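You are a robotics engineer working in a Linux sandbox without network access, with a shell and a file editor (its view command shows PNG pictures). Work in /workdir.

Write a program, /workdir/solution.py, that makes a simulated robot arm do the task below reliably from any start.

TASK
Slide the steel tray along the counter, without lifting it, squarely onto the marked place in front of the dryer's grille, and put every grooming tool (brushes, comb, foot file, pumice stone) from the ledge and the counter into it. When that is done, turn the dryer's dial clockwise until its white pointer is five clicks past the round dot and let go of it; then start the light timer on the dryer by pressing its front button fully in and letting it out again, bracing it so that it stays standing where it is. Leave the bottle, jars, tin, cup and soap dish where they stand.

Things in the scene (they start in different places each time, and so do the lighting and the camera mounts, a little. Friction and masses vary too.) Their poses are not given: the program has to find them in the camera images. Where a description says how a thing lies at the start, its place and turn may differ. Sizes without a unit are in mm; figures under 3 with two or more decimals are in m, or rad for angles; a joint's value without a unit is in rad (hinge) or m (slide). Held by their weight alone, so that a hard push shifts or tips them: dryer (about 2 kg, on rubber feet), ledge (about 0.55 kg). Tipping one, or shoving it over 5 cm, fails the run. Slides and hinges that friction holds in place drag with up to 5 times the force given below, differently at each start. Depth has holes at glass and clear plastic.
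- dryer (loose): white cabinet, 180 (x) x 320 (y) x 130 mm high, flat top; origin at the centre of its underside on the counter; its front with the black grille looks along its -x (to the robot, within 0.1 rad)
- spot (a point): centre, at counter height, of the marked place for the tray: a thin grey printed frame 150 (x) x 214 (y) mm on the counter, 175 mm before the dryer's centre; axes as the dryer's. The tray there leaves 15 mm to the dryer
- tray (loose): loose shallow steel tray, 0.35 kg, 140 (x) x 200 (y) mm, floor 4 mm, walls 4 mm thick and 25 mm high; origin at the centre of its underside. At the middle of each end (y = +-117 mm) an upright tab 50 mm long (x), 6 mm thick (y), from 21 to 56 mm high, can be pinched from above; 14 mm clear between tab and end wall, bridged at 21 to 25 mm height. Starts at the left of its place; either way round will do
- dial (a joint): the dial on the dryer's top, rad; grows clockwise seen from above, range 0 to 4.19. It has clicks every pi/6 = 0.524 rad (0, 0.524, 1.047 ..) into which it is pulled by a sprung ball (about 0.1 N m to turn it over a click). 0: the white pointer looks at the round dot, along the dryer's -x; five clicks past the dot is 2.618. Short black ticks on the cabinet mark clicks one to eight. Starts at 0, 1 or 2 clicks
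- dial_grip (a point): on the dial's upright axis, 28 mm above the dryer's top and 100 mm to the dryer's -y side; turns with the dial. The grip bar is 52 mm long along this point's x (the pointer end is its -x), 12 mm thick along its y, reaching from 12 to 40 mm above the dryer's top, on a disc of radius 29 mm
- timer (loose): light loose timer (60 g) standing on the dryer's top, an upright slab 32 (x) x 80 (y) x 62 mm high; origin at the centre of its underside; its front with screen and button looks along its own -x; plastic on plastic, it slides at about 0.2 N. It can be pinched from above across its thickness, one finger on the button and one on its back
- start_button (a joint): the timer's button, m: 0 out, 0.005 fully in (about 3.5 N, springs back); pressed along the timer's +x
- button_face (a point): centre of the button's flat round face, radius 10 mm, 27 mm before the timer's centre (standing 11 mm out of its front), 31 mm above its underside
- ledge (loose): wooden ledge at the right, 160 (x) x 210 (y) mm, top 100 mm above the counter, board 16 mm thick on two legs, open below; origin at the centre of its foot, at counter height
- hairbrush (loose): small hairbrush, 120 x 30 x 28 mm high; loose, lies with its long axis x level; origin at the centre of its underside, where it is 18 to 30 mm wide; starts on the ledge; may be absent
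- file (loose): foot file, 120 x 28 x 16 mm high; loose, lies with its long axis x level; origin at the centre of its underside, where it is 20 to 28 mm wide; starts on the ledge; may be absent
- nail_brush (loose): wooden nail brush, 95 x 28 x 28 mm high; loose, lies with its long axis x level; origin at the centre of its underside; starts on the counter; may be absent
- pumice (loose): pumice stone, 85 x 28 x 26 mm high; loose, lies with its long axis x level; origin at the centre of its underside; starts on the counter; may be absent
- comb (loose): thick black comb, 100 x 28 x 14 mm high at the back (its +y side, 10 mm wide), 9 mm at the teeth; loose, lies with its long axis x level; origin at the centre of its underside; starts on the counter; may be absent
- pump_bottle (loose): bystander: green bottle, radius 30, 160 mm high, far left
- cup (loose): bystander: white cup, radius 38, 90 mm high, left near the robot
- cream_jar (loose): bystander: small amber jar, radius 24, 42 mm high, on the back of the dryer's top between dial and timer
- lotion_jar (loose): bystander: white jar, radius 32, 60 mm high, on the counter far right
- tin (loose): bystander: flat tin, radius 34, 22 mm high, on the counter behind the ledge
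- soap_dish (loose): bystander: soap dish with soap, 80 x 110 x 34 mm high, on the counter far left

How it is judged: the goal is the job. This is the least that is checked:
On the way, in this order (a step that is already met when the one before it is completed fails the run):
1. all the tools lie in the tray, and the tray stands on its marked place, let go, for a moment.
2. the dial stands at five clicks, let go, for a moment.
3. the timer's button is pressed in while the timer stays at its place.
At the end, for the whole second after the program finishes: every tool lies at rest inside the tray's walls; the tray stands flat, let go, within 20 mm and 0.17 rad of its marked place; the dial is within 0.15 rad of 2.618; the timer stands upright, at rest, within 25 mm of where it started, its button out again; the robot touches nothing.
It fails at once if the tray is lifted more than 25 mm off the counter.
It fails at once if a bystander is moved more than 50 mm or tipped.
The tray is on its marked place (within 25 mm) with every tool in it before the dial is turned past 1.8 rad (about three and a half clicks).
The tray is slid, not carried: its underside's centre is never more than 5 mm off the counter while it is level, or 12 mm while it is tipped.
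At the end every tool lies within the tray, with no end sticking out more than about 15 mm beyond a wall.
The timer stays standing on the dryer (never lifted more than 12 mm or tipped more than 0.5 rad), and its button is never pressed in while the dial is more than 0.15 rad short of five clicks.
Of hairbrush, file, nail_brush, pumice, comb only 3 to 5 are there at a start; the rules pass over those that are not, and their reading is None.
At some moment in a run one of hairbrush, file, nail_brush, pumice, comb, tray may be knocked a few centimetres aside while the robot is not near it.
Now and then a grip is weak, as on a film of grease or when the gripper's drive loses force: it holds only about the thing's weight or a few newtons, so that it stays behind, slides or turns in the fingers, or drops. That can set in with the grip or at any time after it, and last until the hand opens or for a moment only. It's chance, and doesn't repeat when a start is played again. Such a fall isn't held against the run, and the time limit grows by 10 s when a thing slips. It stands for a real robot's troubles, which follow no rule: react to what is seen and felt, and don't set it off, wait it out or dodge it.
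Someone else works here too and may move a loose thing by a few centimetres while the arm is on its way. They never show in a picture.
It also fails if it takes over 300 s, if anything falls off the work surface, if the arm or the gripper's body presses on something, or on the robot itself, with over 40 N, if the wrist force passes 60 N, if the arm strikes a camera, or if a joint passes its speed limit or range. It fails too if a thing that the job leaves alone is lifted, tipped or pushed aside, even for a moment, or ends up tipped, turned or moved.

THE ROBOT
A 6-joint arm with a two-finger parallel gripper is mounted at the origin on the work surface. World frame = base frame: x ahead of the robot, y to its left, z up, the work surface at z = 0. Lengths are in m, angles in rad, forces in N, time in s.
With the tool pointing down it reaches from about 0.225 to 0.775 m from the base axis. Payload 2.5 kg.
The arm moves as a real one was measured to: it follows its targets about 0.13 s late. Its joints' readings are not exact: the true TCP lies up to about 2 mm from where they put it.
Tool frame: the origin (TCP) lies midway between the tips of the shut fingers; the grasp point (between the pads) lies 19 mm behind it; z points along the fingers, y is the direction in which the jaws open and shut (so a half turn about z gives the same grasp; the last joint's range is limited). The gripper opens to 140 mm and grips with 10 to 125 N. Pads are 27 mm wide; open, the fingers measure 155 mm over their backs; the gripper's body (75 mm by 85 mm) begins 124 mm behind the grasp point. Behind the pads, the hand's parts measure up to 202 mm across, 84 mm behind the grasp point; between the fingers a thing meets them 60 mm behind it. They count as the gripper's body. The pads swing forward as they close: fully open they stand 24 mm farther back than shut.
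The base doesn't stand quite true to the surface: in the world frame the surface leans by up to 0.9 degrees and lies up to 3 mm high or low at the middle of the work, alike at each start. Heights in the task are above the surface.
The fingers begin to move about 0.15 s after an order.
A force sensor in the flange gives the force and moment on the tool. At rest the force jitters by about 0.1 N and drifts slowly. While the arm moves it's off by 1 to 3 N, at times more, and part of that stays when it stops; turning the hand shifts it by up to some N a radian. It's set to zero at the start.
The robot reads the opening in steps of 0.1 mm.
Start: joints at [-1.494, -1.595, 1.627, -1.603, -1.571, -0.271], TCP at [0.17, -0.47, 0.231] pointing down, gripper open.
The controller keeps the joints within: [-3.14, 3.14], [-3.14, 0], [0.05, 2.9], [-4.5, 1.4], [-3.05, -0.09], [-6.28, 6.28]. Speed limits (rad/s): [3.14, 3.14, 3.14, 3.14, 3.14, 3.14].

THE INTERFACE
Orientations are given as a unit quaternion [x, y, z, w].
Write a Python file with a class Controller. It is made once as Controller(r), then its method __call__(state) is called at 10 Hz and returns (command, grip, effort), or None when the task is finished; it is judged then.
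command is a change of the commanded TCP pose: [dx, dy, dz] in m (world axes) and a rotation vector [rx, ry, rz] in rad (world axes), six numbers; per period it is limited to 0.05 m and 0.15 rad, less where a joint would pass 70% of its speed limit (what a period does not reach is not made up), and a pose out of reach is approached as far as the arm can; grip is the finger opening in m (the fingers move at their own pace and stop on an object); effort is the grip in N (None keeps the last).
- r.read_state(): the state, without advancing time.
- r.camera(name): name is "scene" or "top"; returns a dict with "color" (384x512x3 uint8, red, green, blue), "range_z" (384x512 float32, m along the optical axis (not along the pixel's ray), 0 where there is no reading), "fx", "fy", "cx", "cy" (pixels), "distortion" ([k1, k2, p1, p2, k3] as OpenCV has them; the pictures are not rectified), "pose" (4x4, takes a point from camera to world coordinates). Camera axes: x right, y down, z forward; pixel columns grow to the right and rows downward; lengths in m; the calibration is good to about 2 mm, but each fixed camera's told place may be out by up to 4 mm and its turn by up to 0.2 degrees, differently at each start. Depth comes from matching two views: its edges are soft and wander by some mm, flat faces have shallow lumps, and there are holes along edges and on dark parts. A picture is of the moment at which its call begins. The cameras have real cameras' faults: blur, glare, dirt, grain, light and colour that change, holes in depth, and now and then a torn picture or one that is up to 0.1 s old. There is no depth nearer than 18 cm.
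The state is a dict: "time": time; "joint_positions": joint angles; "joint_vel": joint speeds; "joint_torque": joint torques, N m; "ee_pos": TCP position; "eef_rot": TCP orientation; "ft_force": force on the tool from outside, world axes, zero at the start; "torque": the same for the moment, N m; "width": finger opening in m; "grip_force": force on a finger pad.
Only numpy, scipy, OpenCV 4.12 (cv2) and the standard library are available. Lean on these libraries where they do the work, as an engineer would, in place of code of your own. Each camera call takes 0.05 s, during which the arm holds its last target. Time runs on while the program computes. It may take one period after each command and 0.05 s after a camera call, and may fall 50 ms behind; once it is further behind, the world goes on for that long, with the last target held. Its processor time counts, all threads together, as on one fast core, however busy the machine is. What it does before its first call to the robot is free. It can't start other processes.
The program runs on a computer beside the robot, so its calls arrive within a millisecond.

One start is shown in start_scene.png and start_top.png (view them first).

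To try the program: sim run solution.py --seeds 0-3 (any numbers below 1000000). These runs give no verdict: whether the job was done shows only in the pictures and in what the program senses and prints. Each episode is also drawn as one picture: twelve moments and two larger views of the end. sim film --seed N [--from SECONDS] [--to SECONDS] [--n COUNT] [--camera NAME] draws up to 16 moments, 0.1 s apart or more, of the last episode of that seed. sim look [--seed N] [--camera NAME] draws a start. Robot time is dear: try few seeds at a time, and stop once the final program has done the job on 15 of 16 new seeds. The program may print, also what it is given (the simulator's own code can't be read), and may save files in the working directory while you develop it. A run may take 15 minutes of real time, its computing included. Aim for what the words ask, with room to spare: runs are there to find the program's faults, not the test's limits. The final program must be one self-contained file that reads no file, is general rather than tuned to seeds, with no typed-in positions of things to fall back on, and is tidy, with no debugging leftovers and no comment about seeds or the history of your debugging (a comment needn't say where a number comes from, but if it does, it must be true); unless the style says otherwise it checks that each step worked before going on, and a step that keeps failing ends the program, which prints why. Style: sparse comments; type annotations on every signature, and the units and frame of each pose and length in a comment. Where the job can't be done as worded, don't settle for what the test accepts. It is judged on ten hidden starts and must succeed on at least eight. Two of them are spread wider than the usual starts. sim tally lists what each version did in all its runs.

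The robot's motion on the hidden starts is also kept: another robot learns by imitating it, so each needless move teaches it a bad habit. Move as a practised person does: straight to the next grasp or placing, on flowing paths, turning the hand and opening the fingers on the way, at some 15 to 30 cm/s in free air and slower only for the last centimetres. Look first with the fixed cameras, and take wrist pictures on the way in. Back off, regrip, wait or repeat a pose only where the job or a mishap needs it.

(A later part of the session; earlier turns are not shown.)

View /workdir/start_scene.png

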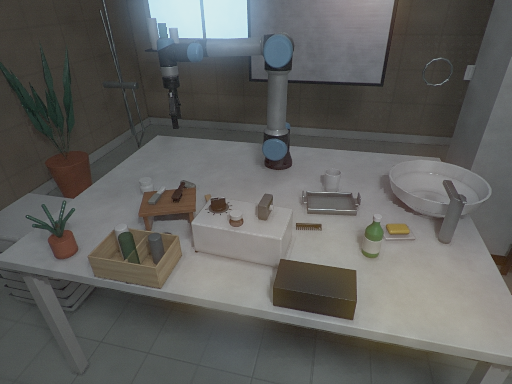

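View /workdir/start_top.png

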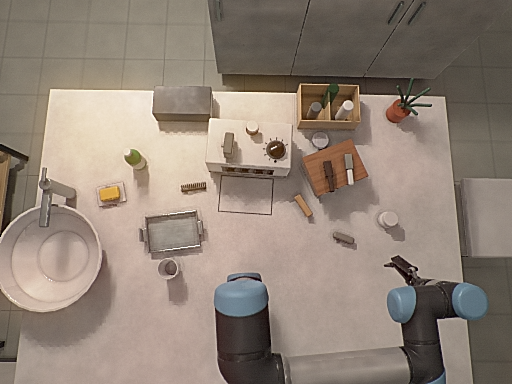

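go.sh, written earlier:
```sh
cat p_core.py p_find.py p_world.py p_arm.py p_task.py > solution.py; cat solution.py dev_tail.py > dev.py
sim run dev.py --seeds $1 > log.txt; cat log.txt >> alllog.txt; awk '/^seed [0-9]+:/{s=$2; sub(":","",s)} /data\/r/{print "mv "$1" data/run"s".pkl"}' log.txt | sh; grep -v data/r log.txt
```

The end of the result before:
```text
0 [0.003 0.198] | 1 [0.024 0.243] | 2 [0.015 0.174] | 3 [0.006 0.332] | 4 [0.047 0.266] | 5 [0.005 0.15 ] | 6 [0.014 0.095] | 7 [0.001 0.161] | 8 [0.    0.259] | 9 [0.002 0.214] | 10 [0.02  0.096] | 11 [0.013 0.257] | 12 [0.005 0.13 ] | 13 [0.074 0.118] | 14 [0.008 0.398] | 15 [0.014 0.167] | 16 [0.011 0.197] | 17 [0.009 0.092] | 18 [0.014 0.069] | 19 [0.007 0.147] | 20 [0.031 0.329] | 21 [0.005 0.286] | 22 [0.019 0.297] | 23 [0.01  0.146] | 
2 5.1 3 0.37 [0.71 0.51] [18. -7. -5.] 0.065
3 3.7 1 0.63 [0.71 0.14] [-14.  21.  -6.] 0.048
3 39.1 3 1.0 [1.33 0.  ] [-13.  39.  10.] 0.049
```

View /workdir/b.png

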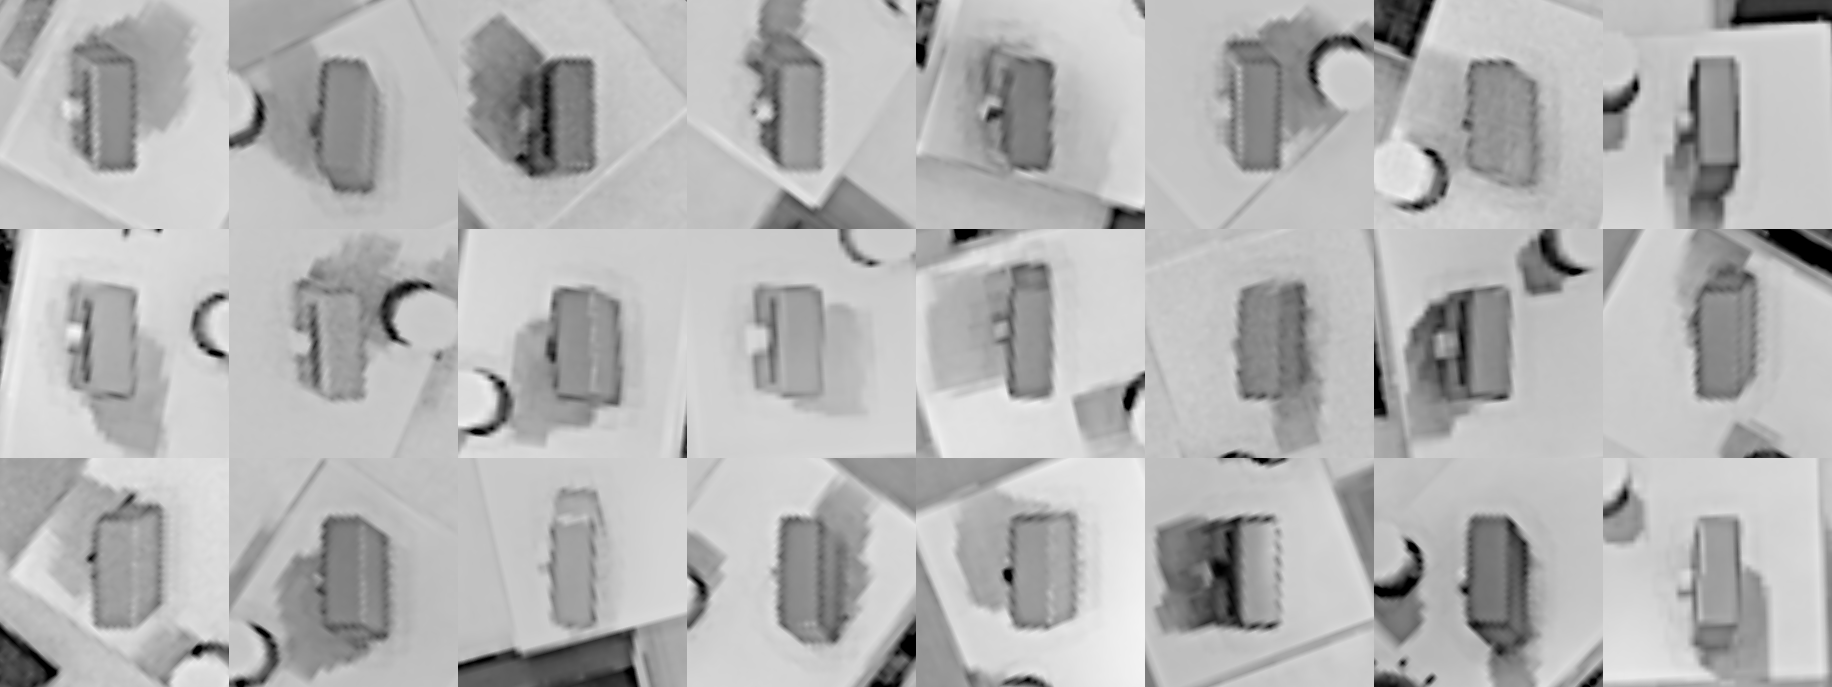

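```bash
cd /workdir; sh go.sh 9,10,17,23
```

```text
seed 9: ran (38.13 s, 0.78 s of it while the program computed)
  peaks (forces smoothed over 0.04 s; joint_speed as a share of its limit): {'wrist_N': 5.84, 'joint_speed': 0.38}; upsets: ['tray was moved 22 mm at 4.1 s']
  printed:
    0.0 slide_tray 
       4.9 TRAY d=[-18. -12.  11.] off=[-39. 178. -62.]
    7.1 stow comb
    13.7 stow file
       16.3 comb placed d=[-1.  0. -7.] 0.70->0.92 floor 0.004
    19.4 stow nail_brush
       19.4 nail_brush MOVED d=[  2.  -1. -93.] 0.69->0.72 floor 0.000
       19.4 BROKEN_OFF at [ 0.494 -0.011  0.009] w 0.0361 F [-0.5  2.  -0.4]
       22.4 file placed d=[  1.  -1. -37.] 0.70->0.83 floor 0.004
    26.3 turn_dial 
       28.9 nail_brush placed d=[-2.  0.  9.] 0.70->0.95 floor 0.004
    32.1 press_button 
    35.7 uncover 
    Done.
    cap [[1.6, 4.6], [1.2, 3.6], [1.5, 5.0], [1.1, 6.3], [1.6, 4.8], [1.9, 3.9], [3.2, 4.0]]
    end [0. 0. 0.] [('c', 1, -52, 179), ('f', -2, 1, 178), ('n', -2, 52, 0)]
seed 10: ran (51.95 s, 1.1 s of it while the program computed)
  peaks (forces smoothed over 0.04 s; joint_speed as a share of its limit): {'wrist_N': 4.95, 'joint_speed': 0.41}; upsets: ['nail_brush knocked at 17.9 s']
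  printed:
    0.0 slide_tray 
    7.3 stow comb
    14.7 stow file
       17.4 comb placed d=[-4. -2.  7.] 0.70->0.78 floor 0.004
    20.5 stow pumice
       23.8 file placed d=[-3. -1. 20.] 0.70->0.90 floor 0.004
       23.8 nail_brush MOVED d=[-31. -30. -16.] 0.94->0.94 floor 0.000
    27.1 stow hairbrush
       29.9 pumice placed d=[ -0.   2. -51.] 0.70->0.92 floor 0.004
    33.5 stow nail_brush
       36.5 hairbrush placed d=[-1.  1. -3.] 0.70->0.89 floor 0.004
    39.8 turn_dial 
       42.0 nail_brush placed d=[  5.  -0. -44.] 0.70->1.10 floor 0.004
    45.7 press_button 
    49.4 uncover 
    Done.
    cap [[0.8, -1.5], [-0.1, -1.8], [-0.2, -0.6], [1.0, -0.2], [0.7, -0.6], [1.0, -1.0], [1.3, -2.2], [0.4, -2.1], [1.1, -1.0]]
    end [0. 0. 0.] [('p', 3, -71, 176), ('c', -4, -36, 0), ('h', 1, -1, 178), ('f', -3, 33, 1), ('n', -5, 69, 177)]
seed 17: ran (45.44 s, 0.74 s of it while the program computed)
  peaks (forces smoothed over 0.04 s; joint_speed as a share of its limit): {'wrist_N': 5.12, 'joint_speed': 0.44}
  printed:
    0.0 slide_tray 
    7.4 stow comb
    14.5 stow pumice
       16.9 comb placed d=[2. 2. 7.] 0.70->0.85 floor 0.004
    19.7 stow hairbrush
       22.3 pumice placed d=[ -0.   3. -18.] 0.70->0.89 floor 0.004
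    25.8 stow nail_brush
       29.3 hairbrush placed d=[-1.  2.  9.] 0.70->0.93 floor 0.004
    33.7 turn_dial 
       36.2 nail_brush placed d=[ -4.   1. -14.] 0.70->1.11 floor 0.004
    39.4 press_button 
    42.9 uncover 
    Done.
    cap [[-2.8, 2.2], [-4.0, 2.1], [-4.1, 4.0], [-2.5, 1.8], [-3.1, 2.5], [-3.2, 1.9], [-2.4, 1.9]]
    end [-0.  0.  0.] [('p', -1, -64, -1), ('c', 2, -20, 0), ('h', -1, 24, 0), ('n', -4, 67, 0)]
seed 23: ran (39.23 s, 0.93 s of it while the program computed)
  peaks (forces smoothed over 0.04 s; joint_speed as a share of its limit): {'wrist_N': 8.85, 'joint_speed': 0.36}; upsets: ['tray was moved 27 mm at 3.9 s', 'comb knocked at 36.3 s']
  printed:
    0.0 slide_tray 
       5.2 TRAY d=[22. 17.  6.] off=[  6. 276. -19.]
    7.8 stow file
    14.4 stow hairbrush
       17.4 file placed d=[ -0.   0. -16.] 0.70->0.67 floor 0.004
    20.4 stow nail_brush
       23.9 hairbrush placed d=[  5.   4. -31.] 0.70->0.99 floor 0.004
    27.4 turn_dial 
       29.6 nail_brush placed d=[-4.  2. 15.] 0.70->0.93 floor 0.004
    33.2 press_button 
    36.8 uncover 
    Done.
    cap [[-0.2, -3.2], [1.9, -3.7], [2.3, -6.6], [3.6, -6.8], [3.4, -4.1], [5.5, -5.7], [4.2, -2.6]]
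    end [0. 0. 0.] [('h', 3, -48, -1), ('f', 0, 0, 0), ('n', -4, 54, 1)]
seed 9 drawn, picture: /workdir/pics/film_36_9.png
seed 10 drawn, picture: /workdir/pics/film_36_10.png
seed 17 drawn, picture: /workdir/pics/film_36_17.png
seed 23 drawn, picture: /workdir/pics/film_36_23.png
4 run
```

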